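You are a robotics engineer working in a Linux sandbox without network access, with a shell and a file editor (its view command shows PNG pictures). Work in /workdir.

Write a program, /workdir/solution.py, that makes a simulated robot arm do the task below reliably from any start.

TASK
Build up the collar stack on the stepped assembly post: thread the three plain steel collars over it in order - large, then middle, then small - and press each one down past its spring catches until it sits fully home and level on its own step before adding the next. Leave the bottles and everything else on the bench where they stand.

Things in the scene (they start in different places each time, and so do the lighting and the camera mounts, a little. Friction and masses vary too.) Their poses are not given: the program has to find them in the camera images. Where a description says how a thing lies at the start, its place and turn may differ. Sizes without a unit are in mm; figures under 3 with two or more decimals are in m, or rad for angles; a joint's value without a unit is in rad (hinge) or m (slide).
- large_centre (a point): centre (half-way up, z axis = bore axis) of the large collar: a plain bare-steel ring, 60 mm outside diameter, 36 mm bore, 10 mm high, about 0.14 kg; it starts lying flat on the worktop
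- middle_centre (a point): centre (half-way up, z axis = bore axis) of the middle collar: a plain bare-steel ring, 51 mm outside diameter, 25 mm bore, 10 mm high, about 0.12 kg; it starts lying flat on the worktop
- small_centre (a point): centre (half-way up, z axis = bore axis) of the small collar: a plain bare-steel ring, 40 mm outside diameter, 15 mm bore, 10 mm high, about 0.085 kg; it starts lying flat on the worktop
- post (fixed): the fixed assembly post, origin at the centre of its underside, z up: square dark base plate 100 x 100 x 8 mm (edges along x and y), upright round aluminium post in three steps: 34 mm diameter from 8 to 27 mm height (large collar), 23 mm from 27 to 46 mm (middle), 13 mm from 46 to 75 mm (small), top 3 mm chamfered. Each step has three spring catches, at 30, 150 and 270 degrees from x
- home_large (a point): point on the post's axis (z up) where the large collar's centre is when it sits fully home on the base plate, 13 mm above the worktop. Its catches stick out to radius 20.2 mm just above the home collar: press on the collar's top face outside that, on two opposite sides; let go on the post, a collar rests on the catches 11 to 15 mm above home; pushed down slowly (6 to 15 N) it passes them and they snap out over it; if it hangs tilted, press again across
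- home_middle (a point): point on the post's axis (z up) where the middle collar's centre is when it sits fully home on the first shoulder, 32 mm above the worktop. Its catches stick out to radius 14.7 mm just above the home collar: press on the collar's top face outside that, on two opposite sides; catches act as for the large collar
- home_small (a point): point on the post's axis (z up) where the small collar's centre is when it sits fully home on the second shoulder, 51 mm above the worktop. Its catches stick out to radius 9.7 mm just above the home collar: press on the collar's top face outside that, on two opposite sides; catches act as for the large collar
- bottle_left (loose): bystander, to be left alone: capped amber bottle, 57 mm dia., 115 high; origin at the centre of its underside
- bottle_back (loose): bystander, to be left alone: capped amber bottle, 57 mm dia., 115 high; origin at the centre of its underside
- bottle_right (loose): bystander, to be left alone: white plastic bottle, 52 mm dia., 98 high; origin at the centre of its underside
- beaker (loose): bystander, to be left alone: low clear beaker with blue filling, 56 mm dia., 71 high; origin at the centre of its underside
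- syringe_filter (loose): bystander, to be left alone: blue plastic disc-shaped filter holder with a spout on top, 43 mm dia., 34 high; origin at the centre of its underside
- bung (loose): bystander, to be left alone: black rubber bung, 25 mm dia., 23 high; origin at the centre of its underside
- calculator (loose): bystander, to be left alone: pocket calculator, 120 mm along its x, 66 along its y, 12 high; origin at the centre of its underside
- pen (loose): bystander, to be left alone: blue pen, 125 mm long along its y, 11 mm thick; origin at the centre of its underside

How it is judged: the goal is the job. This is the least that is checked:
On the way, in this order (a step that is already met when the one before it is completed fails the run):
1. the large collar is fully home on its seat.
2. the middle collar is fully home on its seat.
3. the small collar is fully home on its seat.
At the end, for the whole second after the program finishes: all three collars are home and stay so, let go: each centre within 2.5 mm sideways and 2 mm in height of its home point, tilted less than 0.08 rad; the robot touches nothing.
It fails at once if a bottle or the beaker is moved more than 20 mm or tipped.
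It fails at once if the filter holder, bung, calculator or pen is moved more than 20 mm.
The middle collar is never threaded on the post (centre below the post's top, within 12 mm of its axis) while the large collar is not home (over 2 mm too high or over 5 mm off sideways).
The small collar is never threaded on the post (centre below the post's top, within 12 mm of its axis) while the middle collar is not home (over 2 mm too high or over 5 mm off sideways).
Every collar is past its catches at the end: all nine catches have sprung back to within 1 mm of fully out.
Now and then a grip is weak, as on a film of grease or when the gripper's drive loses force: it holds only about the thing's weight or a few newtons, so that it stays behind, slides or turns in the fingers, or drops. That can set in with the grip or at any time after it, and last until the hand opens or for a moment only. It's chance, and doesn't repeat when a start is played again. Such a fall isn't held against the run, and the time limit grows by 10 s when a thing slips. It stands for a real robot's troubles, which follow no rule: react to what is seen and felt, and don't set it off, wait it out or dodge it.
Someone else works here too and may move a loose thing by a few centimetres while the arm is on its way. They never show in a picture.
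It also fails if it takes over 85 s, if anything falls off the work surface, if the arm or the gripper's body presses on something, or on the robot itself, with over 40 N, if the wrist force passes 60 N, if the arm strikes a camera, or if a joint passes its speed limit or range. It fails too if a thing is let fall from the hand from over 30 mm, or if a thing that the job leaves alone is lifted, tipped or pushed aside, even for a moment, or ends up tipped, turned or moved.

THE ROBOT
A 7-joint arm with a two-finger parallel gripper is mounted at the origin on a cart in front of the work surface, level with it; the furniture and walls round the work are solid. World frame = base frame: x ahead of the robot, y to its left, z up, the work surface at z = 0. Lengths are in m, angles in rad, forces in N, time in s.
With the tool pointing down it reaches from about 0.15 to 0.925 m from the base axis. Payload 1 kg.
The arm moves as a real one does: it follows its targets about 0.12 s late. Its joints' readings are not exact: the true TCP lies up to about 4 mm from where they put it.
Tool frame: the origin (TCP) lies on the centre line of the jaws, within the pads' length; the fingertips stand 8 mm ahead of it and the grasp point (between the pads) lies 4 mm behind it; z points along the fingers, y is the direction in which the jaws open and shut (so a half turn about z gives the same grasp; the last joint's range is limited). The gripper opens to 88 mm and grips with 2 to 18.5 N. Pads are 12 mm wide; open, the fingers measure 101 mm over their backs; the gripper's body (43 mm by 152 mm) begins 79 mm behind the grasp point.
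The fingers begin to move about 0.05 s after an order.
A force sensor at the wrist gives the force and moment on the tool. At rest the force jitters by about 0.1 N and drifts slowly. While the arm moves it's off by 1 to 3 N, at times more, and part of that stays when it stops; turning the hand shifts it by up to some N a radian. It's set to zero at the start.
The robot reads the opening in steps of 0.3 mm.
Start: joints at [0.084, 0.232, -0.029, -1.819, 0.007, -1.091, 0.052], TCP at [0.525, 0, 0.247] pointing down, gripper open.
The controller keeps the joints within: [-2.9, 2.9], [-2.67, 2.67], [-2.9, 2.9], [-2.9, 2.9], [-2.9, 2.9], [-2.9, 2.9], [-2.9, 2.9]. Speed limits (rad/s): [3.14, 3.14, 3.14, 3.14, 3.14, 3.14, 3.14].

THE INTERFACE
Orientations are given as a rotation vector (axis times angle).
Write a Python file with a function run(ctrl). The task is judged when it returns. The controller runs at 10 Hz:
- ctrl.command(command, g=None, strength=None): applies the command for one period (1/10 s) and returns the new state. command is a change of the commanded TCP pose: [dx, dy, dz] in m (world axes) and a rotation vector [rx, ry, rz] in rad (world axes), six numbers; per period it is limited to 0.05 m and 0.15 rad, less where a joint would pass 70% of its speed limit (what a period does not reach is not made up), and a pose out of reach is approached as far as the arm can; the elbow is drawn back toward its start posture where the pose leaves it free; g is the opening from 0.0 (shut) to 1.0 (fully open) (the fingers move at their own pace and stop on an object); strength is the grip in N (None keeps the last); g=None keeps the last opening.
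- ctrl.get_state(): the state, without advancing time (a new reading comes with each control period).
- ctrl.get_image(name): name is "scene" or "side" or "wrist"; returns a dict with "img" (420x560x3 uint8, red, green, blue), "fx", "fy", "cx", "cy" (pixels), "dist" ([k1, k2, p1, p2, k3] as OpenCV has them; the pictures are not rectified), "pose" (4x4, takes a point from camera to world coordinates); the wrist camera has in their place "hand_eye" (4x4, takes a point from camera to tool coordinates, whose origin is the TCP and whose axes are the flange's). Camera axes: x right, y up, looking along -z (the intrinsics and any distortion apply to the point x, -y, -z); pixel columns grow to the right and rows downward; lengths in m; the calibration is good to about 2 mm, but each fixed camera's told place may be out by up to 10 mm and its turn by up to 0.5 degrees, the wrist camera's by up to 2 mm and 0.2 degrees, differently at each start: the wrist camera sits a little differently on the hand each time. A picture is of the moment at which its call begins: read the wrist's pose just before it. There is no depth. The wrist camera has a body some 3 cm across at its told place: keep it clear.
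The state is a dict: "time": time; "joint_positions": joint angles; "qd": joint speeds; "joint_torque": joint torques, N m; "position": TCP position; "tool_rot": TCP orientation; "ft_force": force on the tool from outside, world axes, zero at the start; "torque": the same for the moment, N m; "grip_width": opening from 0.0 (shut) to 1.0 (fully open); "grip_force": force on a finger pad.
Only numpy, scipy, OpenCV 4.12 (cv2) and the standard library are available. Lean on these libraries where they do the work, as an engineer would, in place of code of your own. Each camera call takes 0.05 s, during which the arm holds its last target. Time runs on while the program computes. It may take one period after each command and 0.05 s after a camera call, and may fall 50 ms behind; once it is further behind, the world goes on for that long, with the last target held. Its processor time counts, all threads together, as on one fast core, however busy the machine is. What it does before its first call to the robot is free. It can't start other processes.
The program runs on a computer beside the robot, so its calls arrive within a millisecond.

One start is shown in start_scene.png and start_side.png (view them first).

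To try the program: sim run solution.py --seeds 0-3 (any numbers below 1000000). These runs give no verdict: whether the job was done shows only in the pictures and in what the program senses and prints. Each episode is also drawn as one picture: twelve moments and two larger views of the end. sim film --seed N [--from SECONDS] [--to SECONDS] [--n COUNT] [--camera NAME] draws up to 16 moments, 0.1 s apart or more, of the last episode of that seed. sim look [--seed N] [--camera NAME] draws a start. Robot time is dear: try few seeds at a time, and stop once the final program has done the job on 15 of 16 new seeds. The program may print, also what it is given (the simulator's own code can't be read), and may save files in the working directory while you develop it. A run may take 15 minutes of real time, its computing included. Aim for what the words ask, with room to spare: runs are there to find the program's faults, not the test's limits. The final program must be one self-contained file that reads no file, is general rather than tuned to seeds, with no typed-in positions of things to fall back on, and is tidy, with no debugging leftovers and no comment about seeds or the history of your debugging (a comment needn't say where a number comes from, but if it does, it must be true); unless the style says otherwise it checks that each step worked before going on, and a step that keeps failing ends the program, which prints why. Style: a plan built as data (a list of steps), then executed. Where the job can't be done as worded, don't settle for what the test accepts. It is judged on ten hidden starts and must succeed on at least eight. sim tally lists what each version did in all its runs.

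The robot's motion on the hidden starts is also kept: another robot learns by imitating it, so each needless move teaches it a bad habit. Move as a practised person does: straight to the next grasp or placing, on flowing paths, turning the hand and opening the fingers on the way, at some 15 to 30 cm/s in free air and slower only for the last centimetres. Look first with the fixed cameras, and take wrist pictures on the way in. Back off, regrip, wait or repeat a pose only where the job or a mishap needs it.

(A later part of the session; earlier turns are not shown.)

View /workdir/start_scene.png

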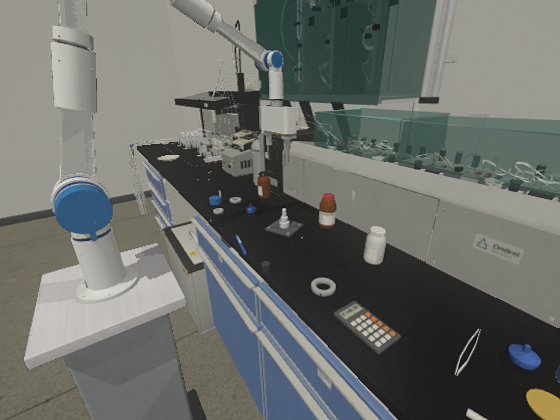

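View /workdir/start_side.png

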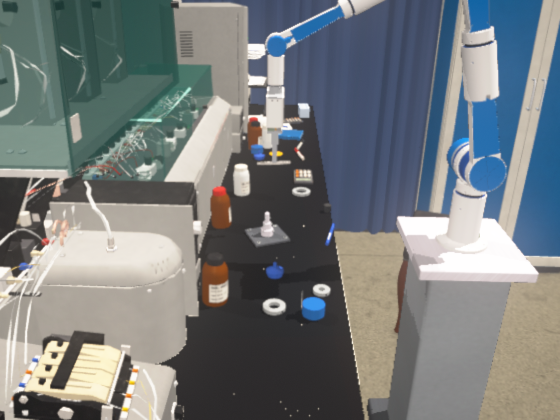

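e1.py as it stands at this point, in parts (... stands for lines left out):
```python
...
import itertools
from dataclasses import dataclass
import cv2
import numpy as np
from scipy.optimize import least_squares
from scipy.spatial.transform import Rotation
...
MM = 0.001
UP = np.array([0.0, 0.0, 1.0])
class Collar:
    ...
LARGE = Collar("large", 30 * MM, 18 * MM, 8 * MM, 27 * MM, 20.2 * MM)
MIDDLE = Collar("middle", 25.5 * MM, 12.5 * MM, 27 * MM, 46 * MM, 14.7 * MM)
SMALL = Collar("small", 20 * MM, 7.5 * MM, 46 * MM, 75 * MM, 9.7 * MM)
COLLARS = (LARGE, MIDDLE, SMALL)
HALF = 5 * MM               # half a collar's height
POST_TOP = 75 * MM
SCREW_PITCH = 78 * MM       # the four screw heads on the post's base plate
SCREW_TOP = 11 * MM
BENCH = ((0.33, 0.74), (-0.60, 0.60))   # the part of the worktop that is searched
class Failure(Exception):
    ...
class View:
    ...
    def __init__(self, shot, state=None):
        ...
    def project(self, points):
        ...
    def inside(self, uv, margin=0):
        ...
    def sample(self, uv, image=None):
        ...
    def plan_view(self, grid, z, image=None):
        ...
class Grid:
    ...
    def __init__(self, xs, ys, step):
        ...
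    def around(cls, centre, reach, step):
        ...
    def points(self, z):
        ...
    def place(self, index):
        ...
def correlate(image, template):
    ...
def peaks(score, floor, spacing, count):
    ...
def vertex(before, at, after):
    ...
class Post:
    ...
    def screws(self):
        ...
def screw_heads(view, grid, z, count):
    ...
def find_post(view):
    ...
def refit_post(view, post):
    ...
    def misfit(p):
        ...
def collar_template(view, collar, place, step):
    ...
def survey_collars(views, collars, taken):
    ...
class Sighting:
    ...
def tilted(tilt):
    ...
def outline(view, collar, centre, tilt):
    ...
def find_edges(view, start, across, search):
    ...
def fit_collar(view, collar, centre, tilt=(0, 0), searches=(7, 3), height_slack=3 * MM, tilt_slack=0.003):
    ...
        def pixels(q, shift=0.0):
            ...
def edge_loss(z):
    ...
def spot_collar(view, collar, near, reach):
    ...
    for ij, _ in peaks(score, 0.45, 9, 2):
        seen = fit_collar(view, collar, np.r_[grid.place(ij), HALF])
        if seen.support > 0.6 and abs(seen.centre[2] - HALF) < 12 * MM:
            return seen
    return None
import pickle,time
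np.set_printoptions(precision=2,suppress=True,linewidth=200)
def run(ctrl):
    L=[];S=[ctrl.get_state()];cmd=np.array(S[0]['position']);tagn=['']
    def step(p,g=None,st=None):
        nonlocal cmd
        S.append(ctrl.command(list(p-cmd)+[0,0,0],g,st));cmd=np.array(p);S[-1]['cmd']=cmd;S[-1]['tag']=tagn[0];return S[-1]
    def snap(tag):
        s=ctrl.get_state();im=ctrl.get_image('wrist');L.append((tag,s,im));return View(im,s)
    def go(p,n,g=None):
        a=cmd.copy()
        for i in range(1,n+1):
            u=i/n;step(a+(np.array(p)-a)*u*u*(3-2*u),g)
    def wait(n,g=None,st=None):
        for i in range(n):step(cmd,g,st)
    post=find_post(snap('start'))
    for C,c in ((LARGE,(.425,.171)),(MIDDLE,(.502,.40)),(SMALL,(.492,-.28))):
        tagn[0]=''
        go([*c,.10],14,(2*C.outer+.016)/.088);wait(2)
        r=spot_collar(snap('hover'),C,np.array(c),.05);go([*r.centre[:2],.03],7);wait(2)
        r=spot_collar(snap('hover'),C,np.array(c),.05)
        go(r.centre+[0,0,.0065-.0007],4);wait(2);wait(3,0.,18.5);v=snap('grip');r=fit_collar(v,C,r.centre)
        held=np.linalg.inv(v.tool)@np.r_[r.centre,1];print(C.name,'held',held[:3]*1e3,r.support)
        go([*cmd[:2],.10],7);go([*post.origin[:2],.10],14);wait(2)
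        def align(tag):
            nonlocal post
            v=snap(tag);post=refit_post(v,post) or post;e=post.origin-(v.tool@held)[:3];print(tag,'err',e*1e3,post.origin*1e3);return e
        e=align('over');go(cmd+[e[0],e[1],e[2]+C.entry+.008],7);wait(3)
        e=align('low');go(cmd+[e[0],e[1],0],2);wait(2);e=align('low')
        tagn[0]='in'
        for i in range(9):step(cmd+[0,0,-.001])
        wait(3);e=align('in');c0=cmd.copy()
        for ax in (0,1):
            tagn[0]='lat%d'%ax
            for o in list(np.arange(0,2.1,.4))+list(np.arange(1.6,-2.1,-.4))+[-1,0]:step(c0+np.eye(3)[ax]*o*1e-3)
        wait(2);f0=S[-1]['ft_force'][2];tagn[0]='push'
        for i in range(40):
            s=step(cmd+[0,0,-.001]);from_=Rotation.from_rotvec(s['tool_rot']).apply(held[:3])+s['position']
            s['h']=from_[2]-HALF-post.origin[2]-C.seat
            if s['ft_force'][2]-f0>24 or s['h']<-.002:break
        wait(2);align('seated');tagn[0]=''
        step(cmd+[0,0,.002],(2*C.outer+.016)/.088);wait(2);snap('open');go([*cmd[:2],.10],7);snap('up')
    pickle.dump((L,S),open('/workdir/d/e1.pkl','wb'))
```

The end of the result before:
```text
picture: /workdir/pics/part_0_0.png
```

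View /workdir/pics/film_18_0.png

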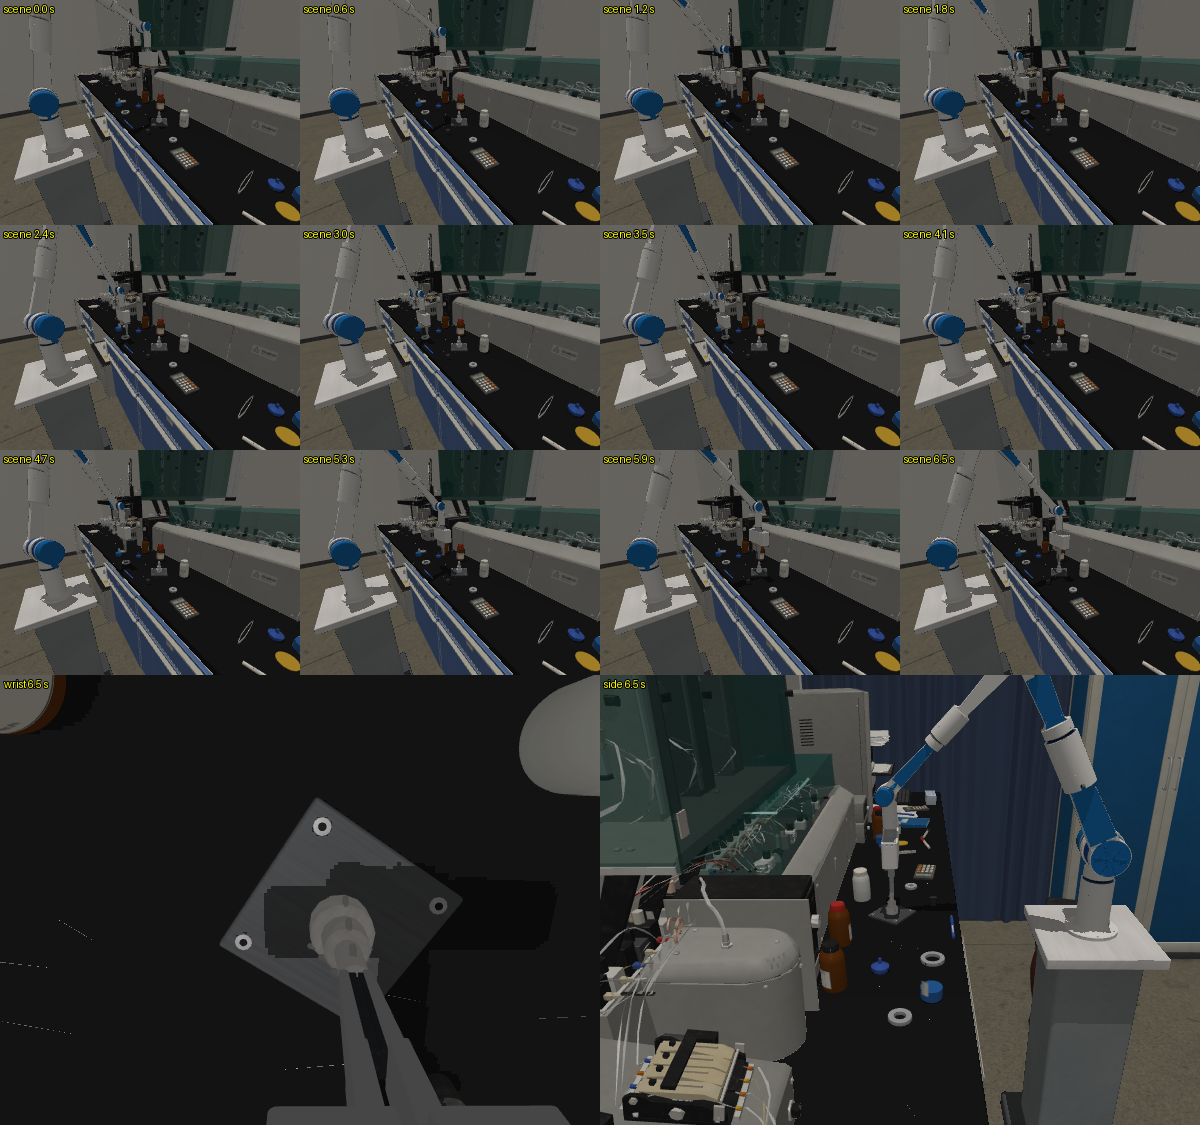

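```bash
cd /workdir; python3 - <<'E'
s=open('e1.py').read()
s=s.replace("def run(ctrl):\n    L=[];S=[ctrl.get_state()];","def run(ctrl):\n    L=[];S=[ctrl.get_state()]\n    try:run2(ctrl,L,S)\n    finally:pickle.dump((L,S),open('/workdir/d/e1.pkl','wb'))\ndef run2(ctrl,L,S):\n    ")
s=s.replace("    for C,c in ((LARGE,(.425,.171)),(MIDDLE,(.502,.40)),(SMALL,(.492,-.28))):\n","    todo=[(LARGE,(.425,.171)),(MIDDLE,(.502,.40)),(SMALL,(.492,-.28))]\n    while todo:\n        C,c=todo[0]\n")
s=s.replace("go([*cmd[:2],.10],7);go([*post.origin[:2],.10],14);wait(2)\n","tagn[0]='lift';go([*cmd[:2],.10],7);tagn[0]=''\n        if S[-1]['grip_width']<.3:print('lost');continue\n        go([*post.origin[:2],.10],14);wait(2);todo.pop(0)\n        assert S[-1]['grip_width']>.3\n")
open('e1.py','w').write(s)
E
sim run e1.py --seeds 0
cat > t3.py <<'E'
import pickle,numpy as np,cv2
np.set_printoptions(precision=2,suppress=True,linewidth=200)
L,S=pickle.load(open('/workdir/d/e1.pkl','rb'))
for s in S[1:]:
  if s['tag']:print(s['tag'],'%.2f'%s['time'],s['position']*1e3,(s['position']-s['cmd'])*1e3,s['ft_force'].round(1),'%.1f %.1f %.1f'%(s['grip_width']*88,s['grip_force'],s.get('h',0)*1e3))
ims=[l[2]['img'][...,::-1] for l in L if l[0] in('in','seated','up')]
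ims+=[ims[0]*0]*9
cv2.imwrite('/workdir/d/t.png',np.vstack([np.hstack(ims[k:k+3]) for k in (0,3,6)]))
E
python3 t3.py
```

View /workdir/d/t.png

```text
seed 0: ran (50.02 s, 0.17 s of it while the program computed)
  peaks (forces smoothed over 0.04 s; joint_speed as a share of its limit): {'wrist_N': 40.04, 'joint_speed': 0.31}
  printed:
    large held [-0.26  1.73  6.55] 0.9239130434782609
    over err [  1.49   0.54 -94.23] [541.7  -85.47  -0.01]
    low err [ -0.74  -0.16 -35.09] [541.73 -85.75  -0.08]
    low err [  0.45  -0.14 -34.5 ] [541.7  -85.84  -0.17]
    in err [ -0.41   0.36 -26.91] [541.71 -85.85  -0.22]
    seated err [ -0.45  -0.36 -11.58] [541.7  -85.92  -0.32]
    middle held [0.36 1.89 6.43] 0.8888888888888888
    over err [  0.38   2.81 -94.85] [541.68 -85.48  -0.06]
    low err [ -1.26  -1.14 -53.65] [541.66 -85.73  -0.2 ]
    low err [  0.36  -0.07 -52.98] [541.67 -85.76  -0.19]
    in err [  0.36   0.55 -45.71] [541.68 -85.82  -0.21]
    seated err [ -0.31  -0.16 -31.28] [541.69 -85.85  -0.18]
    small held [-0.64  1.78  6.42] 0.9523809523809523
    over err [  0.39   1.6  -94.73] [541.66 -85.54  -0.07]
    low err [ -0.21   0.   -82.69] [541.67 -85.56  -0.03]
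    low err [ -0.05  -0.   -82.72] [541.66 -85.58  -0.06]
    in err [  1.76   0.3  -72.77] [541.68 -85.66  -0.08]
    seated err [  1.78   0.37 -50.16] [541.67 -85.78  -0.12]
seed 0 drawn, picture: /workdir/pics/film_19_0.png
1 run
lift 3.81 [424.51 170.69  11.07] [-0.48 -0.43 -4.23] [ 0.1  0.  -2.2] 59.9 18.5 0.0
lift 3.91 [423.2  170.02  14.76] [ -1.79  -1.1  -13.34] [ 0.2  0.1 -2.7] 59.9 18.5 0.0
lift 4.01 [423.86 170.26  26.59] [ -1.12  -0.86 -19.03] [-0.1  0.7 -2.2] 59.9 18.5 0.0
lift 4.11 [424.7  170.64  43.39] [ -0.28  -0.48 -21.31] [ 0.5 -0.1 -1.5] 59.9 18.5 0.0
lift 4.21 [425.04 170.8   61.88] [  0.05  -0.32 -20.35] [ 0.7 -0.2 -1.3] 59.9 18.5 0.0
lift 4.31 [425.34 170.95  79.26] [  0.35  -0.17 -15.77] [ 0.1  0.2 -1.9] 59.9 18.5 0.0
lift 4.41 [425.61 171.09  92.46] [ 0.63 -0.03 -7.54] [-0.4  0.7 -1.1] 59.9 18.5 0.0
in 7.66 [541.75 -83.99  41.15] [ 0.44 -0.07  1.38] [ 0.1  0.2 -1.7] 59.9 18.5 0.0
in 7.76 [541.91 -84.    40.97] [ 0.61 -0.08  2.2 ] [ 0.1  0.3 -1.7] 59.9 18.5 0.0
in 7.86 [542.13 -84.01  40.69] [ 0.82 -0.08  2.92] [ 0.2  0.1 -1.5] 59.9 18.5 0.0
in 7.96 [542.13 -84.01  39.63] [ 0.82 -0.09  2.86] [-0.   0.2 -1.7] 59.9 18.5 0.0
in 8.06 [541.95 -83.99  38.22] [ 0.64 -0.07  2.45] [ 0.1  0.2 -1.8] 59.9 18.5 0.0
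in 8.16 [541.83 -83.99  36.92] [ 0.53 -0.06  2.15] [-0.1  0.1 -1.6] 59.9 18.5 0.0
in 8.26 [541.78 -84.    35.77] [ 0.48 -0.07  2.  ] [ 0.3 -0.1 -1.5] 59.9 18.5 0.0
in 8.36 [541.74 -84.2   34.75] [ 0.44 -0.27  1.98] [-0.3 -0.7 -1.1] 59.9 18.5 0.0
in 8.46 [541.89 -84.45  33.93] [ 0.59 -0.52  2.16] [-0.4 -0.2  0.6] 59.9 18.5 0.0
in 8.56 [542.2  -84.5   33.47] [ 0.9  -0.57  1.7 ] [-0.6 -0.3  2.4] 59.9 18.5 0.0
in 8.66 [542.34 -84.49  33.31] [ 1.03 -0.57  1.54] [-0.7 -0.5  2.7] 59.9 18.5 0.0
in 8.76 [542.37 -84.48  33.25] [ 1.06 -0.55  1.48] [-0.6 -0.4  3.5] 59.9 18.5 0.0
lat0 8.91 [542.41 -84.47  33.14] [ 1.11 -0.54  1.37] [-0.5 -0.9  4.2] 59.9 18.5 0.0
lat0 9.01 [542.44 -84.46  33.07] [ 0.74 -0.54  1.3 ] [-0.5 -0.8  4.7] 59.9 18.5 0.0
lat0 9.11 [542.48 -84.46  32.95] [ 0.38 -0.53  1.18] [-0.5 -1.1  5.7] 59.9 18.5 0.0
lat0 9.21 [542.52 -84.46  32.86] [ 0.02 -0.53  1.09] [-0.6 -1.1  6.4] 59.9 18.5 0.0
lat0 9.31 [542.55 -84.48  32.79] [-0.36 -0.55  1.02] [-0.8 -1.1  6.6] 59.9 18.5 0.0
lat0 9.41 [542.59 -84.48  32.73] [-0.71 -0.56  0.96] [-1.4 -0.8  7.4] 59.9 18.5 0.0
lat0 9.51 [542.63 -84.49  32.68] [-0.28 -0.56  0.91] [-1.5 -0.7  7.2] 59.9 18.5 0.0
lat0 9.61 [542.63 -84.49  32.66] [ 0.13 -0.56  0.89] [-1.7 -0.8  7.6] 59.9 18.5 0.0
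lat0 9.71 [542.65 -84.5   32.64] [ 0.55 -0.57  0.87] [-2.  -0.6  7.8] 59.9 18.5 0.0
lat0 9.81 [542.64 -84.5   32.62] [ 0.94 -0.58  0.85] [-1.7 -0.7  8.5] 59.9 18.5 0.0
lat0 9.91 [542.65 -84.5   32.55] [ 1.35 -0.57  0.78] [-1.6 -0.6  9.2] 59.9 18.5 0.0
lat0 10.01 [542.65 -84.51  32.5 ] [ 1.75 -0.58  0.73] [-0.9 -0.7  8.5] 59.9 18.5 0.0
lat0 10.11 [542.62 -84.51  32.52] [ 2.12 -0.58  0.75] [-0.4 -0.8  7.9] 59.9 18.5 0.0
lat0 10.21 [542.61 -84.5   32.54] [ 2.51 -0.58  0.77] [ 0.1 -0.8  7.4] 59.9 18.5 0.0
lat0 10.31 [542.57 -84.5   32.57] [ 2.87 -0.58  0.8 ] [ 0.8 -1.2  6.7] 59.9 18.5 0.0
lat0 10.41 [542.54 -84.51  32.59] [ 3.24 -0.58  0.82] [ 1.2 -1.1  6.2] 59.9 18.5 0.0
lat0 10.51 [542.54 -84.49  32.61] [ 2.23 -0.57  0.84] [ 1.5 -1.1  6.1] 59.9 18.5 0.0
lat0 10.61 [542.55 -84.49  32.59] [ 1.24 -0.57  0.82] [ 1.1 -1.3  6.4] 59.9 18.5 0.0
lat1 10.71 [542.53 -84.49  32.65] [ 1.23 -0.56  0.88] [ 0.9 -1.3  5.4] 59.9 18.5 0.0
lat1 10.81 [542.53 -84.48  32.68] [ 1.22 -0.95  0.91] [ 0.8 -1.4  5.7] 59.9 18.5 0.0
lat1 10.91 [542.53 -84.47  32.67] [ 1.22 -1.34  0.9 ] [ 1.  -1.5  5.6] 59.9 18.5 0.0
lat1 11.01 [542.53 -84.46  32.67] [ 1.22 -1.73  0.9 ] [ 0.7 -1.6  5.6] 59.9 18.5 0.0
lat1 11.11 [542.53 -84.46  32.67] [ 1.23 -2.13  0.9 ] [ 0.4 -1.7  5.6] 59.9 18.5 0.0
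lat1 11.21 [542.54 -84.45  32.67] [ 1.23 -2.52  0.9 ] [ 0.4 -1.8  5.6] 59.9 18.5 0.0
lat1 11.31 [542.55 -84.45  32.67] [ 1.24 -2.12  0.9 ] [ 0.2 -1.9  5.6] 59.9 18.5 0.0
lat1 11.41 [542.55 -84.44  32.66] [ 1.24 -1.72  0.89] [ 0.2 -2.2  5.7] 59.9 18.5 0.0
lat1 11.51 [542.55 -84.44  32.66] [ 1.24 -1.32  0.89] [ 0.3 -2.   5.7] 59.9 18.5 0.0
lat1 11.61 [542.55 -84.45  32.64] [ 1.24 -0.92  0.87] [ 0.1 -1.7  6.2] 59.9 18.5 0.0
lat1 11.71 [542.55 -84.47  32.62] [ 1.25 -0.54  0.85] [ 0.1 -1.2  6.8] 59.9 18.5 0.0
lat1 11.81 [542.56 -84.5   32.61] [ 1.25 -0.17  0.84] [ 0.2 -0.8  7.2] 59.9 18.5 0.0
lat1 11.91 [542.55 -84.5   32.58] [1.25 0.22 0.81] [ 0.1 -0.5  7.7] 59.9 18.5 0.0
lat1 12.01 [542.55 -84.53  32.56] [1.25 0.6  0.79] [ 0.2 -0.2  7.8] 59.9 18.5 0.0
lat1 12.11 [542.56 -84.55  32.55] [1.26 0.98 0.78] [0.1 0.2 8. ] 59.9 18.5 0.0
lat1 12.21 [542.56 -84.57  32.55] [1.25 1.36 0.78] [-0.1  0.6  8.2] 59.9 18.5 0.0
lat1 12.31 [542.57 -84.58  32.55] [1.26 0.35 0.78] [-0.1  0.6  8.1] 59.9 18.5 0.0
lat1 12.41 [542.57 -84.57  32.55] [ 1.26 -0.64  0.78] [-0.2  0.7  8. ] 59.9 18.5 0.0
lat1 12.51 [542.58 -84.57  32.55] [ 1.27 -0.64  0.78] [-0.1  0.5  7.9] 59.9 18.5 0.0
lat1 12.61 [542.56 -84.57  32.55] [ 1.26 -0.64  0.78] [-0.1  0.4  8. ] 59.9 18.5 0.0
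push 12.71 [542.57 -84.57  32.55] [ 1.26 -0.65  1.78] [-0.1  0.5  8. ] 59.9 18.5 13.2
push 12.81 [542.6  -84.57  32.52] [ 1.29 -0.64  2.75] [-1.   0.6  8.6] 59.9 18.5 13.2
push 12.91 [542.85 -84.61  31.97] [ 1.55 -0.68  3.2 ] [-0.4 -0.2  5.9] 59.9 18.5 12.6
push 13.01 [543.07 -84.63  30.89] [ 1.77 -0.7   3.12] [-0.2 -0.5  7.7] 59.9 18.5 11.6
push 13.11 [543.2  -84.65  29.92] [ 1.9  -0.72  3.15] [-0.1 -0.1  7.2] 59.9 18.5 10.6
push 13.21 [543.3  -84.64  28.83] [ 2.   -0.71  3.06] [ 0.3 -0.8  6.1] 59.9 18.5 9.5
push 13.31 [543.3  -84.64  28.28] [ 1.99 -0.71  3.51] [-1.2 -0.1 11.8] 59.9 18.6 8.9
push 13.41 [543.29 -84.64  28.05] [ 1.98 -0.71  4.28] [-3.2  0.3 15.6] 59.9 18.6 8.7
push 13.51 [543.14 -84.67  27.63] [ 1.84 -0.74  4.86] [-4.5  0.8 15.8] 59.9 18.6 8.3
push 13.61 [541.95 -84.57  24.72] [ 0.65 -0.64  2.95] [-0.9 -0.7  4. ] 59.9 18.5 5.4
push 13.71 [540.87 -84.37  22.36] [-0.43 -0.44  1.59] [-1.5 -1.2  2.8] 59.9 18.5 3.0
push 13.81 [540.52 -84.3   21.04] [-0.78 -0.37  1.27] [-2.2 -1.2  2.7] 59.9 18.5 1.7
push 13.91 [540.75 -83.82  19.72] [-0.55  0.1   0.95] [-0.4 -0.3  1.1] 59.9 18.5 0.4
push 14.01 [541.05 -83.58  18.94] [-0.26  0.35  1.17] [-0.6 -0.5  2.9] 59.9 18.5 -0.4
push 14.11 [541.25 -83.6   18.82] [-0.05  0.33  2.05] [-1.7  0.3  6.9] 59.9 18.5 -0.5
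push 14.21 [541.74 -83.67  18.75] [0.43 0.26 2.98] [-3.3  0.7 12. ] 59.9 18.5 -0.6
push 14.31 [541.8  -83.69  18.64] [0.5  0.24 3.88] [-5.1  1.3 16.8] 59.9 18.5 -0.7
push 14.41 [541.9  -83.72  18.56] [0.6  0.21 4.79] [-6.8  1.6 21.4] 59.9 18.5 -0.8
push 14.51 [541.97 -83.75  18.46] [0.66 0.18 5.69] [-8.5  2.1 26.1] 59.9 18.5 -0.9
push 14.61 [542.06 -83.78  18.33] [0.75 0.15 6.56] [-10.4   2.4  31.1] 59.9 18.5 -1.0
push 14.71 [542.18 -83.81  18.14] [0.88 0.12 7.37] [-11.7   2.8  34.9] 59.9 18.5 -1.2
push 14.81 [542.35 -83.84  17.89] [1.05 0.09 7.12] [-12.2   3.3  36.6] 59.9 18.5 0.0
push 14.91 [542.39 -83.83  17.82] [1.09 0.1  7.05] [-12.6   3.2  36.5] 59.9 18.5 0.0
lift 19.71 [499.38 396.52  10.99] [ 0.12 -3.74 -4.38] [ 0.2  0.4 -0.5] 49.2 18.5 0.0
lift 19.81 [498.14 395.29  14.  ] [ -1.12  -4.97 -14.17] [-0.  -0.1 -2.3] 49.2 18.5 0.0
lift 19.91 [498.55 395.54  25.83] [ -0.71  -4.72 -19.84] [-0.4 -0.4 -1.9] 49.2 18.5 0.0
lift 20.01 [499.57 396.41  43.63] [  0.31  -3.85 -21.11] [ 0.   0.2 -2.1] 49.2 18.5 0.0
lift 20.11 [500.14 396.91  62.78] [  0.89  -3.35 -19.46] [ 0.8 -0.9 -1.5] 49.2 18.5 0.0
lift 20.21 [500.36 397.09  80.3 ] [  1.11  -3.17 -14.74] [-0.6  0.  -0.7] 49.2 18.5 0.0
lift 20.31 [500.53 397.24  93.4 ] [ 1.27 -3.02 -6.6 ] [ 0.2  0.6 -1.3] 49.2 18.5 0.0
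in 23.56 [541.2  -83.78  59.51] [0.38 0.47 1.35] [ 0.1  0.2 -1.3] 49.2 18.5 0.0
in 23.66 [541.34 -83.78  59.33] [0.52 0.46 2.17] [-0.1  0.1 -1.5] 49.2 18.5 0.0
in 23.76 [541.54 -83.78  59.04] [0.71 0.47 2.89] [ 0.   0.2 -1.2] 49.2 18.5 0.0
in 23.86 [541.53 -83.79  58.01] [0.71 0.45 2.85] [ 0.1  0.2 -1.4] 49.2 18.5 0.0
in 23.96 [541.37 -83.77  56.61] [0.55 0.48 2.45] [ 0.4  0.2 -1.4] 49.2 18.5 0.0
in 24.06 [541.25 -83.79  55.32] [0.42 0.45 2.17] [-0.1  0.1 -1.6] 49.2 18.5 0.0
in 24.16 [541.05 -84.1   54.21] [0.22 0.14 2.05] [-0.4 -0.3 -0.5] 49.2 18.5 0.0
in 24.26 [540.86 -84.37  53.23] [ 0.03 -0.12  2.07] [-0.8 -0.4  0.6] 49.2 18.5 0.0
in 24.36 [540.8  -84.43  52.55] [-0.02 -0.19  2.4 ] [-2.6 -0.2  4.3] 49.2 18.5 0.0
in 24.46 [540.9  -84.47  52.15] [ 0.08 -0.23  2.  ] [-3.4 -0.3  6.7] 49.2 18.5 0.0
in 24.56 [540.95 -84.48  51.97] [ 0.12 -0.23  1.82] [-3.3 -0.1  6.3] 49.2 18.5 0.0
in 24.66 [540.97 -84.47  51.92] [ 0.14 -0.23  1.77] [-3.3  0.1  6.5] 49.2 18.5 0.0
lat0 24.81 [540.98 -84.49  51.89] [ 0.15 -0.24  1.74] [-3.6 -0.   6.9] 49.2 18.5 0.0
lat0 24.91 [541.   -84.49  51.88] [-0.23 -0.24  1.73] [-3.8  0.   7.2] 49.2 18.5 0.0
lat0 25.01 [541.03 -84.47  51.85] [-0.6  -0.22  1.69] [-3.9 -0.   6.8] 49.2 18.5 0.0
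lat0 25.11 [541.06 -84.48  51.71] [-0.96 -0.24  1.55] [-3.5 -0.1  6.9] 49.2 18.5 0.0
lat0 25.21 [541.1  -84.49  51.57] [-1.33 -0.24  1.42] [-3.6 -0.   8. ] 49.2 18.5 0.0
lat0 25.31 [541.16 -84.49  51.5 ] [-1.66 -0.24  1.34] [-4. -0.  8.] 49.2 18.5 0.0
lat0 25.41 [541.24 -84.51  51.39] [-1.18 -0.27  1.23] [-4.1  0.2  7.8] 49.2 18.5 0.0
lat0 25.51 [541.26 -84.51  51.37] [-0.77 -0.27  1.22] [-4.1 -0.1  7.9] 49.2 18.5 0.0
lat0 25.61 [541.28 -84.53  51.36] [-0.35 -0.28  1.21] [-4.1  0.1  7.9] 49.2 18.5 0.0
lat0 25.71 [541.29 -84.53  51.35] [ 0.06 -0.29  1.19] [-4.4  0.1  8.3] 49.2 18.5 0.0
lat0 25.81 [541.29 -84.54  51.26] [ 0.46 -0.29  1.1 ] [-3.7  0.   8.4] 49.2 18.5 0.0
lat0 25.91 [541.28 -84.55  51.17] [ 0.86 -0.3   1.01] [-3.4  0.   8.5] 49.2 18.5 0.0
lat0 26.01 [541.26 -84.55  51.18] [ 1.24 -0.3   1.03] [-2.7 -0.2  7.8] 49.2 18.5 0.0
lat0 26.11 [541.21 -84.54  51.2 ] [ 1.59 -0.29  1.04] [-1.9 -0.3  7.4] 49.2 18.5 0.0
lat0 26.21 [541.17 -84.53  51.22] [ 1.95 -0.29  1.07] [-1.5 -0.4  6.6] 49.2 18.5 0.0
lat0 26.31 [541.11 -84.53  51.25] [ 2.29 -0.28  1.09] [-1.  -0.6  5.9] 49.2 18.5 0.0
lat0 26.41 [540.98 -84.51  51.26] [ 1.16 -0.26  1.11] [-1.4 -0.4  6.2] 49.2 18.5 0.0
lat0 26.51 [540.96 -84.49  51.24] [ 0.14 -0.25  1.09] [-1.6 -0.4  6.4] 49.2 18.5 0.0
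lat1 26.61 [540.96 -84.49  51.28] [ 0.13 -0.24  1.12] [-1.5 -0.7  5.4] 49.2 18.5 0.0
lat1 26.71 [540.96 -84.48  51.29] [ 0.13 -0.64  1.14] [-1.5 -0.8  5.1] 49.2 18.5 0.0
lat1 26.81 [540.96 -84.47  51.29] [ 0.14 -1.02  1.14] [-1.7 -1.   5.3] 49.2 18.5 0.0
lat1 26.91 [540.96 -84.46  51.29] [ 0.14 -1.41  1.13] [-1.8 -0.9  5.3] 49.2 18.5 0.0
lat1 27.01 [540.98 -84.44  51.29] [ 0.16 -1.8   1.14] [-1.8 -1.2  5.5] 49.2 18.5 0.0
lat1 27.11 [540.98 -84.44  51.28] [ 0.16 -2.19  1.13] [-1.9 -1.1  5.5] 49.2 18.5 0.0
lat1 27.21 [540.99 -84.42  51.28] [ 0.17 -1.77  1.13] [-2.2 -1.2  5.4] 49.2 18.5 0.0
lat1 27.31 [540.99 -84.42  51.28] [ 0.17 -1.37  1.13] [-2.2 -1.4  5.5] 49.2 18.5 0.0
lat1 27.41 [540.99 -84.41  51.28] [ 0.17 -0.96  1.13] [-2.1 -1.5  5.7] 49.2 18.5 0.0
lat1 27.51 [540.99 -84.44  51.28] [ 0.17 -0.59  1.12] [-1.8 -0.7  6. ] 49.2 18.5 0.0
lat1 27.61 [541.   -84.46  51.26] [ 0.17 -0.22  1.1 ] [-2.1 -0.6  6.3] 49.2 18.5 0.0
lat1 27.71 [540.99 -84.5   51.23] [0.16 0.15 1.08] [-2.2 -0.2  6.9] 49.2 18.5 0.0
lat1 27.81 [540.99 -84.53  51.22] [0.16 0.51 1.06] [-1.9  0.2  7.2] 49.2 18.5 0.0
lat1 27.91 [540.99 -84.57  51.21] [0.16 0.88 1.05] [-2.2  0.4  7.1] 49.2 18.5 0.0
lat1 28.01 [541.   -84.61  51.21] [0.18 1.24 1.06] [-2.4  0.7  7.3] 49.2 18.5 0.0
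lat1 28.11 [541.01 -84.63  51.2 ] [0.19 1.61 1.05] [-2.5  1.2  7.4] 49.2 18.5 0.0
lat1 28.21 [541.01 -84.67  51.19] [0.19 0.58 1.04] [-2.4  1.3  7.5] 49.2 18.5 0.0
lat1 28.31 [541.01 -84.68  51.19] [ 0.19 -0.43  1.04] [-2.5  1.2  7.5] 49.2 18.5 0.0
lat1 28.41 [541.02 -84.66  51.2 ] [ 0.19 -0.41  1.04] [-2.5  0.9  7.5] 49.2 18.5 0.0
lat1 28.51 [541.01 -84.67  51.2 ] [ 0.19 -0.42  1.05] [-2.6  1.1  7.5] 49.2 18.5 0.0
push 28.61 [541.02 -84.64  51.2 ] [ 0.2  -0.4   2.04] [-2.7  0.8  7.5] 49.2 18.5 13.0
push 28.71 [541.05 -84.64  51.16] [ 0.23 -0.4   3.01] [-3.7  1.   8.9] 49.2 18.5 12.9
push 28.81 [541.28 -84.75  50.79] [ 0.46 -0.51  3.64] [-4.3  0.8 10.9] 49.2 18.5 12.6
push 28.91 [541.61 -84.79  49.91] [ 0.79 -0.54  3.75] [-3.1  0.1  2.5] 49.2 18.5 11.7
push 29.01 [540.98 -84.64  47.14] [ 0.15 -0.39  1.98] [-0.6 -0.8  0.1] 49.2 18.5 8.9
push 29.11 [540.7  -84.57  45.78] [-0.12 -0.33  1.63] [-1.8 -0.6  2. ] 49.2 18.5 7.6
push 29.21 [540.65 -84.54  44.88] [-0.17 -0.3   1.73] [-2.  -1.   1.7] 49.2 18.5 6.7
push 29.31 [540.67 -84.5   43.9 ] [-0.15 -0.25  1.75] [-2.5 -1.   1.5] 49.2 18.5 5.7
push 29.41 [540.7  -84.45  42.85] [-0.13 -0.2   1.7 ] [-2.3 -1.5  1.2] 49.2 18.5 4.6
push 29.51 [540.73 -84.4   41.83] [-0.1  -0.15  1.67] [-2.4 -1.1  0.8] 49.2 18.5 3.6
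push 29.61 [540.77 -84.36  40.87] [-0.05 -0.11  1.72] [-2.5 -1.2  0.9] 49.2 18.5 2.7
push 29.71 [540.71 -84.21  39.65] [-0.11  0.04  1.5 ] [-0.9 -1.7 -6.8] 49.2 18.5 1.4
push 29.81 [540.91 -83.39  38.44] [0.09 0.85 1.29] [-1.3 -1.  -0.8] 49.2 18.5 0.2
push 29.91 [541.01 -83.46  37.95] [0.19 0.79 1.79] [-2.8 -1.   3.8] 49.2 18.5 -0.3
push 30.01 [541.21 -83.57  37.89] [0.39 0.67 2.74] [-4.5 -1.   8.5] 49.2 18.5 -0.3
push 30.11 [541.38 -83.67  37.83] [0.55 0.58 3.68] [-6.2 -1.  13.2] 49.2 18.5 -0.4
push 30.21 [541.45 -83.71  37.78] [0.62 0.54 4.63] [-8.2 -0.5 18.2] 49.2 18.6 -0.4
push 30.31 [541.5  -83.75  37.73] [0.68 0.5  5.58] [-10.    0.2  23.4] 49.2 18.6 -0.5
push 30.41 [541.52 -83.75  37.68] [0.7  0.49 6.52] [-12.1   0.8  28.3] 49.2 18.6 -0.5
push 30.51 [541.58 -83.78  37.62] [0.75 0.47 7.46] [-14.2   1.3  33.3] 49.2 18.6 -0.6
push 30.61 [541.64 -83.8   37.54] [0.82 0.44 7.39] [-15.4   1.5  36.2] 49.2 18.6 0.0
push 30.71 [541.64 -83.8   37.53] [0.81 0.44 7.38] [-15.7   1.7  37. ] 49.2 18.6 0.0
lift 35.51 [ 490.67 -283.99   10.49] [ 0.31  0.53 -4.29] [ 0.1 -0.1 -0.8] 38.9 18.3 0.0
lift 35.61 [ 489.42 -283.3    14.43] [ -0.93   1.23 -13.24] [-0.  -0.1 -0.8] 38.6 18.5 0.0
lift 35.71 [ 488.56 -282.81   25.77] [ -1.79   1.72 -19.51] [-0.5  0.3 -1.4] 38.2 18.5 0.0
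lift 35.81 [ 489.73 -283.32   43.13] [ -0.62   1.21 -21.36] [ 1.2  1.2 -1.4] 38.2 18.5 0.0
lift 35.91 [ 490.4  -283.56   61.96] [  0.05   0.97 -20.15] [ 0.1 -0.3 -0.7] 38.2 18.5 0.0
lift 36.01 [ 490.72 -283.69   79.48] [  0.37   0.84 -15.53] [ 0.2 -0.1 -0.2] 38.2 18.5 0.0
lift 36.11 [ 491.02 -283.85   92.77] [ 0.67  0.68 -7.23] [-0.3 -0.  -0.2] 38.2 18.5 0.0
in 39.36 [542.35 -83.79  88.94] [0.47 0.46 1.67] [-0.   0.4 -0.6] 38.2 18.5 0.0
in 39.46 [542.2  -83.76  88.06] [0.33 0.49 1.79] [-0.1  0.4 -0.4] 38.2 18.5 0.0
in 39.56 [542.15 -83.77  87.03] [0.28 0.48 1.76] [ 0.1  0.1 -0.7] 38.2 18.5 0.0
in 39.66 [542.18 -83.77  86.04] [0.31 0.48 1.77] [ 0.   0.3 -0.6] 38.2 18.5 0.0
in 39.76 [542.21 -83.77  85.06] [0.34 0.48 1.8 ] [-0.2 -0.1 -0.5] 38.2 18.5 0.0
in 39.86 [542.08 -83.86  84.12] [0.21 0.39 1.85] [-0.5  0.1  0.3] 38.2 18.5 0.0
in 39.96 [541.74 -84.12  83.27] [-0.14  0.13  2.  ] [-1.9  0.3  2.2] 38.2 18.5 0.0
in 40.06 [541.45 -84.28  82.52] [-0.42 -0.03  2.25] [-3.3  0.5  4.8] 38.2 18.5 0.0
in 40.16 [540.65 -84.26  80.65] [-1.23 -0.01  1.38] [-2.8 -0.1 -0.1] 38.2 18.5 0.0
in 40.26 [540.56 -84.19  79.31] [-1.32  0.06  0.04] [-3.2 -0.5  0.3] 38.2 18.5 0.0
in 40.36 [540.56 -84.19  79.1 ] [-1.31  0.06 -0.17] [-3.5 -0.5  0.3] 38.2 18.5 0.0
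in 40.46 [540.58 -84.18  79.1 ] [-1.29  0.08 -0.16] [-3.8 -0.6  0.4] 38.2 18.5 0.0
lat0 40.61 [540.59 -84.17  79.1 ] [-1.28  0.08 -0.16] [-4.1 -1.   0. ] 38.2 18.5 0.0
lat0 40.71 [540.6  -84.16  79.11] [-1.67  0.09 -0.15] [-4.5 -1.2 -0.2] 38.2 18.5 0.0
lat0 40.81 [540.65 -84.16  79.11] [-2.02  0.09 -0.15] [-5.4 -1.1 -0.3] 38.2 18.5 0.0
lat0 40.91 [540.7  -84.16  79.06] [-2.37  0.09 -0.2 ] [-6.2 -0.9  0.3] 38.2 18.5 0.0
lat0 41.01 [540.75 -84.16  79.03] [-2.73  0.09 -0.24] [-6.9 -0.7  1. ] 38.2 18.5 0.0
lat0 41.11 [540.78 -84.17  78.98] [-3.1   0.09 -0.28] [-7.3 -0.7  1.6] 38.2 18.5 0.0
lat0 41.21 [540.8  -84.17  78.92] [-2.67  0.08 -0.34] [-7.6 -0.7  1.7] 38.2 18.6 0.0
lat0 41.31 [540.79 -84.18  78.94] [-2.28  0.08 -0.33] [-7.3 -0.6  1.5] 38.2 18.5 0.0
lat0 41.41 [540.78 -84.17  78.94] [-1.9   0.08 -0.32] [-7.2 -0.6  1.5] 38.2 18.5 0.0
lat0 41.51 [540.76 -84.17  78.95] [-1.51  0.08 -0.31] [-7.  -0.6  1.2] 38.2 18.5 0.0
lat0 41.61 [540.78 -84.18  78.95] [-1.1   0.08 -0.32] [-7.1 -0.6  1.4] 38.2 18.5 0.0
lat0 41.71 [540.75 -84.19  78.85] [-0.72  0.06 -0.42] [-6.7 -0.9  1.2] 38.2 18.5 0.0
lat0 41.81 [540.71 -84.2   78.73] [-0.37  0.05 -0.54] [-6.3 -0.7  1.1] 38.2 18.5 0.0
lat0 41.91 [540.66 -84.19  78.7 ] [-0.02  0.06 -0.57] [-5.6 -0.9  0.6] 38.2 18.5 0.0
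lat0 42.01 [540.62 -84.19  78.74] [ 0.35  0.06 -0.52] [-5.  -1.   0.1] 38.2 18.5 0.0
lat0 42.11 [540.57 -84.18  78.78] [ 0.7   0.07 -0.48] [-4.5 -1.2 -0.5] 38.2 18.5 0.0
lat0 42.21 [540.54 -84.12  78.97] [-0.34  0.13 -0.3 ] [-3.9 -1.  -1.5] 38.2 18.5 0.0
lat0 42.31 [540.55 -84.1   79.01] [-1.33  0.15 -0.26] [-4.1 -1.5 -1.5] 38.2 18.5 0.0
lat1 42.41 [540.56 -84.06  79.16] [-1.31  0.19 -0.11] [-4.6 -1.6 -1.7] 38.2 18.5 0.0
lat1 42.51 [540.59 -84.04  79.26] [-1.28 -0.19 -0.  ] [-4.9 -1.9 -1.8] 38.2 18.5 0.0
lat1 42.61 [540.59 -84.02  79.29] [-1.29 -0.57  0.03] [-5.  -2.2 -1.6] 38.2 18.5 0.0
lat1 42.71 [540.58 -84.    79.33] [-1.29 -0.95  0.06] [-4.8 -2.7 -1.5] 38.2 18.5 0.0
lat1 42.81 [540.58 -83.96  79.36] [-1.29 -1.31  0.09] [-4.6 -2.8 -1.5] 38.2 18.5 0.0
lat1 42.91 [540.57 -83.92  79.38] [-1.3  -1.67  0.12] [-4.7 -3.1 -1.6] 38.2 18.5 0.0
lat1 43.01 [540.56 -83.9   79.41] [-1.31 -1.25  0.15] [-4.9 -3.2 -1.3] 38.2 18.5 0.0
lat1 43.11 [540.56 -83.91  79.42] [-1.31 -0.86  0.15] [-5.  -2.9 -1.6] 38.2 18.5 0.0
lat1 43.21 [540.56 -83.91  79.41] [-1.31 -0.46  0.15] [-4.9 -3.  -1.6] 38.2 18.5 0.0
lat1 43.31 [540.57 -83.91  79.42] [-1.3  -0.06  0.16] [-5.  -3.1 -1.7] 38.2 18.5 0.0
lat1 43.41 [540.57 -83.92  79.43] [-1.3   0.33  0.16] [-5.1 -2.6 -1.9] 38.2 18.5 0.0
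lat1 43.51 [540.56 -83.92  79.45] [-1.31  0.73  0.19] [-5.2 -2.6 -1.8] 38.2 18.5 0.0
lat1 43.61 [540.57 -83.92  79.48] [-1.3   1.13  0.21] [-5.3 -2.4 -1.7] 38.2 18.5 0.0
lat1 43.71 [540.58 -83.95  79.5 ] [-1.29  1.5   0.23] [-5.1 -1.7 -1.7] 38.2 18.5 0.0
lat1 43.81 [540.61 -84.    79.54] [-1.26  1.85  0.28] [-5.4 -1.4 -1.3] 38.2 18.5 0.0
lat1 43.91 [540.65 -84.07  79.58] [-1.23  2.18  0.32] [-5.3 -0.8 -1.2] 38.2 18.5 0.0
lat1 44.01 [540.66 -84.09  79.6 ] [-1.22  1.16  0.33] [-5.4 -0.7 -1.1] 38.2 18.5 0.0
lat1 44.11 [540.65 -84.08  79.6 ] [-1.22  0.17  0.33] [-5.4 -0.7 -1.2] 38.2 18.5 0.0
lat1 44.21 [540.66 -84.05  79.6 ] [-1.22  0.2   0.34] [-5.6 -1.6 -1.4] 38.2 18.5 0.0
lat1 44.31 [540.66 -84.06  79.6 ] [-1.22  0.19  0.34] [-5.4 -1.5 -1.2] 38.2 18.5 0.0
push 44.41 [540.66 -84.05  79.6 ] [-1.22  0.2   1.34] [-5.6 -1.8 -1.4] 38.2 18.5 22.3
push 44.51 [540.71 -84.06  79.56] [-1.17  0.19  2.29] [-6.3 -1.3 -0.4] 38.2 18.5 22.2
push 44.61 [540.8  -84.11  79.22] [-1.07  0.14  2.96] [-7.6 -1.5  1.8] 38.2 18.6 21.9
push 44.71 [540.75 -84.2   78.42] [-1.12  0.05  3.15] [-8.1 -1.1  1.6] 38.2 18.6 21.1
push 44.81 [540.67 -84.2   77.38] [-1.21  0.05  3.12] [-8.2 -0.9  1.6] 38.2 18.6 20.0
push 44.91 [540.58 -84.22  76.34] [-1.29  0.03  3.07] [-8.  -0.8  1.7] 38.2 18.6 19.0
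push 45.01 [540.52 -84.23  75.3 ] [-1.35  0.02  3.03] [-8.1 -1.2  1.7] 38.2 18.6 18.0
push 45.11 [540.48 -84.24  74.27] [-1.4   0.01  3.  ] [-8.4 -1.2  1.5] 38.2 18.6 16.9
push 45.21 [540.44 -84.28  73.29] [-1.43 -0.03  3.02] [-8.5 -1.3  2.4] 38.2 18.6 16.0
push 45.31 [540.42 -84.34  72.56] [-1.46 -0.09  3.3 ] [-9.4 -0.6  4.1] 38.6 18.6 15.2
push 45.41 [540.42 -84.32  71.9 ] [-1.45 -0.07  3.63] [-9.8 -0.4  5.5] 38.6 18.6 14.6
push 45.51 [540.42 -84.33  71.11] [-1.45 -0.08  3.84] [-10.4  -0.6   6.8] 38.6 18.6 13.8
push 45.61 [540.44 -84.36  70.4 ] [-1.43 -0.1   4.14] [-11.2  -0.6   8.2] 38.6 18.6 13.1
push 45.71 [540.46 -84.4   69.76] [-1.41 -0.14  4.49] [-11.9   0.1  10.6] 38.6 18.6 12.4
push 45.81 [540.44 -84.39  68.56] [-1.43 -0.14  4.29] [-9.9 -1.   2.7] 38.6 18.6 11.2
push 45.91 [540.41 -84.4   66.49] [-1.47 -0.15  3.23] [-8.  -1.3  1.8] 38.2 18.6 9.2
push 46.01 [540.4  -84.37  65.34] [-1.47 -0.12  3.08] [-8.4 -0.8  1.9] 38.2 18.6 8.0
push 46.11 [540.42 -84.39  64.36] [-1.45 -0.14  3.1 ] [-8.6 -1.2  2.4] 38.6 18.6 7.0
push 46.21 [540.42 -84.37  63.38] [-1.45 -0.12  3.11] [-8.4 -0.8  2.9] 38.6 18.6 6.0
push 46.31 [540.41 -84.38  62.37] [-1.46 -0.13  3.1 ] [-8.4 -1.1  1.9] 38.6 18.6 5.0
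push 46.41 [540.41 -84.39  61.36] [-1.46 -0.14  3.1 ] [-8.5 -0.7  2.1] 38.6 18.6 4.0
push 46.51 [540.43 -84.39  60.35] [-1.45 -0.14  3.09] [-8.4 -0.8  1.7] 38.6 18.6 3.0
push 46.61 [540.41 -84.41  59.34] [-1.46 -0.16  3.08] [-8.3 -1.2  2.4] 38.6 18.6 2.0
push 46.71 [540.42 -84.3   57.92] [-1.45 -0.05  2.66] [-7.4 -0.6  0.9] 38.2 18.5 0.6
push 46.81 [540.45 -84.31  57.11] [-1.42 -0.06  2.84] [-8.3 -0.6  1.9] 38.2 18.6 -0.2
push 46.91 [540.45 -84.34  56.81] [-1.42 -0.09  3.55] [-10.1   0.    7.3] 38.6 18.6 -0.5
push 47.01 [540.47 -84.36  56.71] [-1.4  -0.11  4.44] [-12.    0.3  12.1] 38.6 18.6 -0.6
push 47.11 [540.48 -84.35  56.64] [-1.39 -0.1   5.37] [-14.1   0.7  17.1] 38.6 18.6 -0.7
push 47.21 [540.5  -84.37  56.57] [-1.37 -0.11  6.3 ] [-15.9   1.5  21.8] 38.6 18.6 -0.8
push 47.31 [540.52 -84.36  56.5 ] [-1.35 -0.11  7.24] [-17.5   2.2  26.7] 38.6 18.6 -0.8
push 47.41 [540.54 -84.37  56.46] [-1.33 -0.12  7.2 ] [-18.9   2.5  29.8] 38.6 18.6 0.0
push 47.51 [540.54 -84.37  56.46] [-1.33 -0.12  7.19] [-19.3   2.5  30.4] 38.6 18.6 0.0
```

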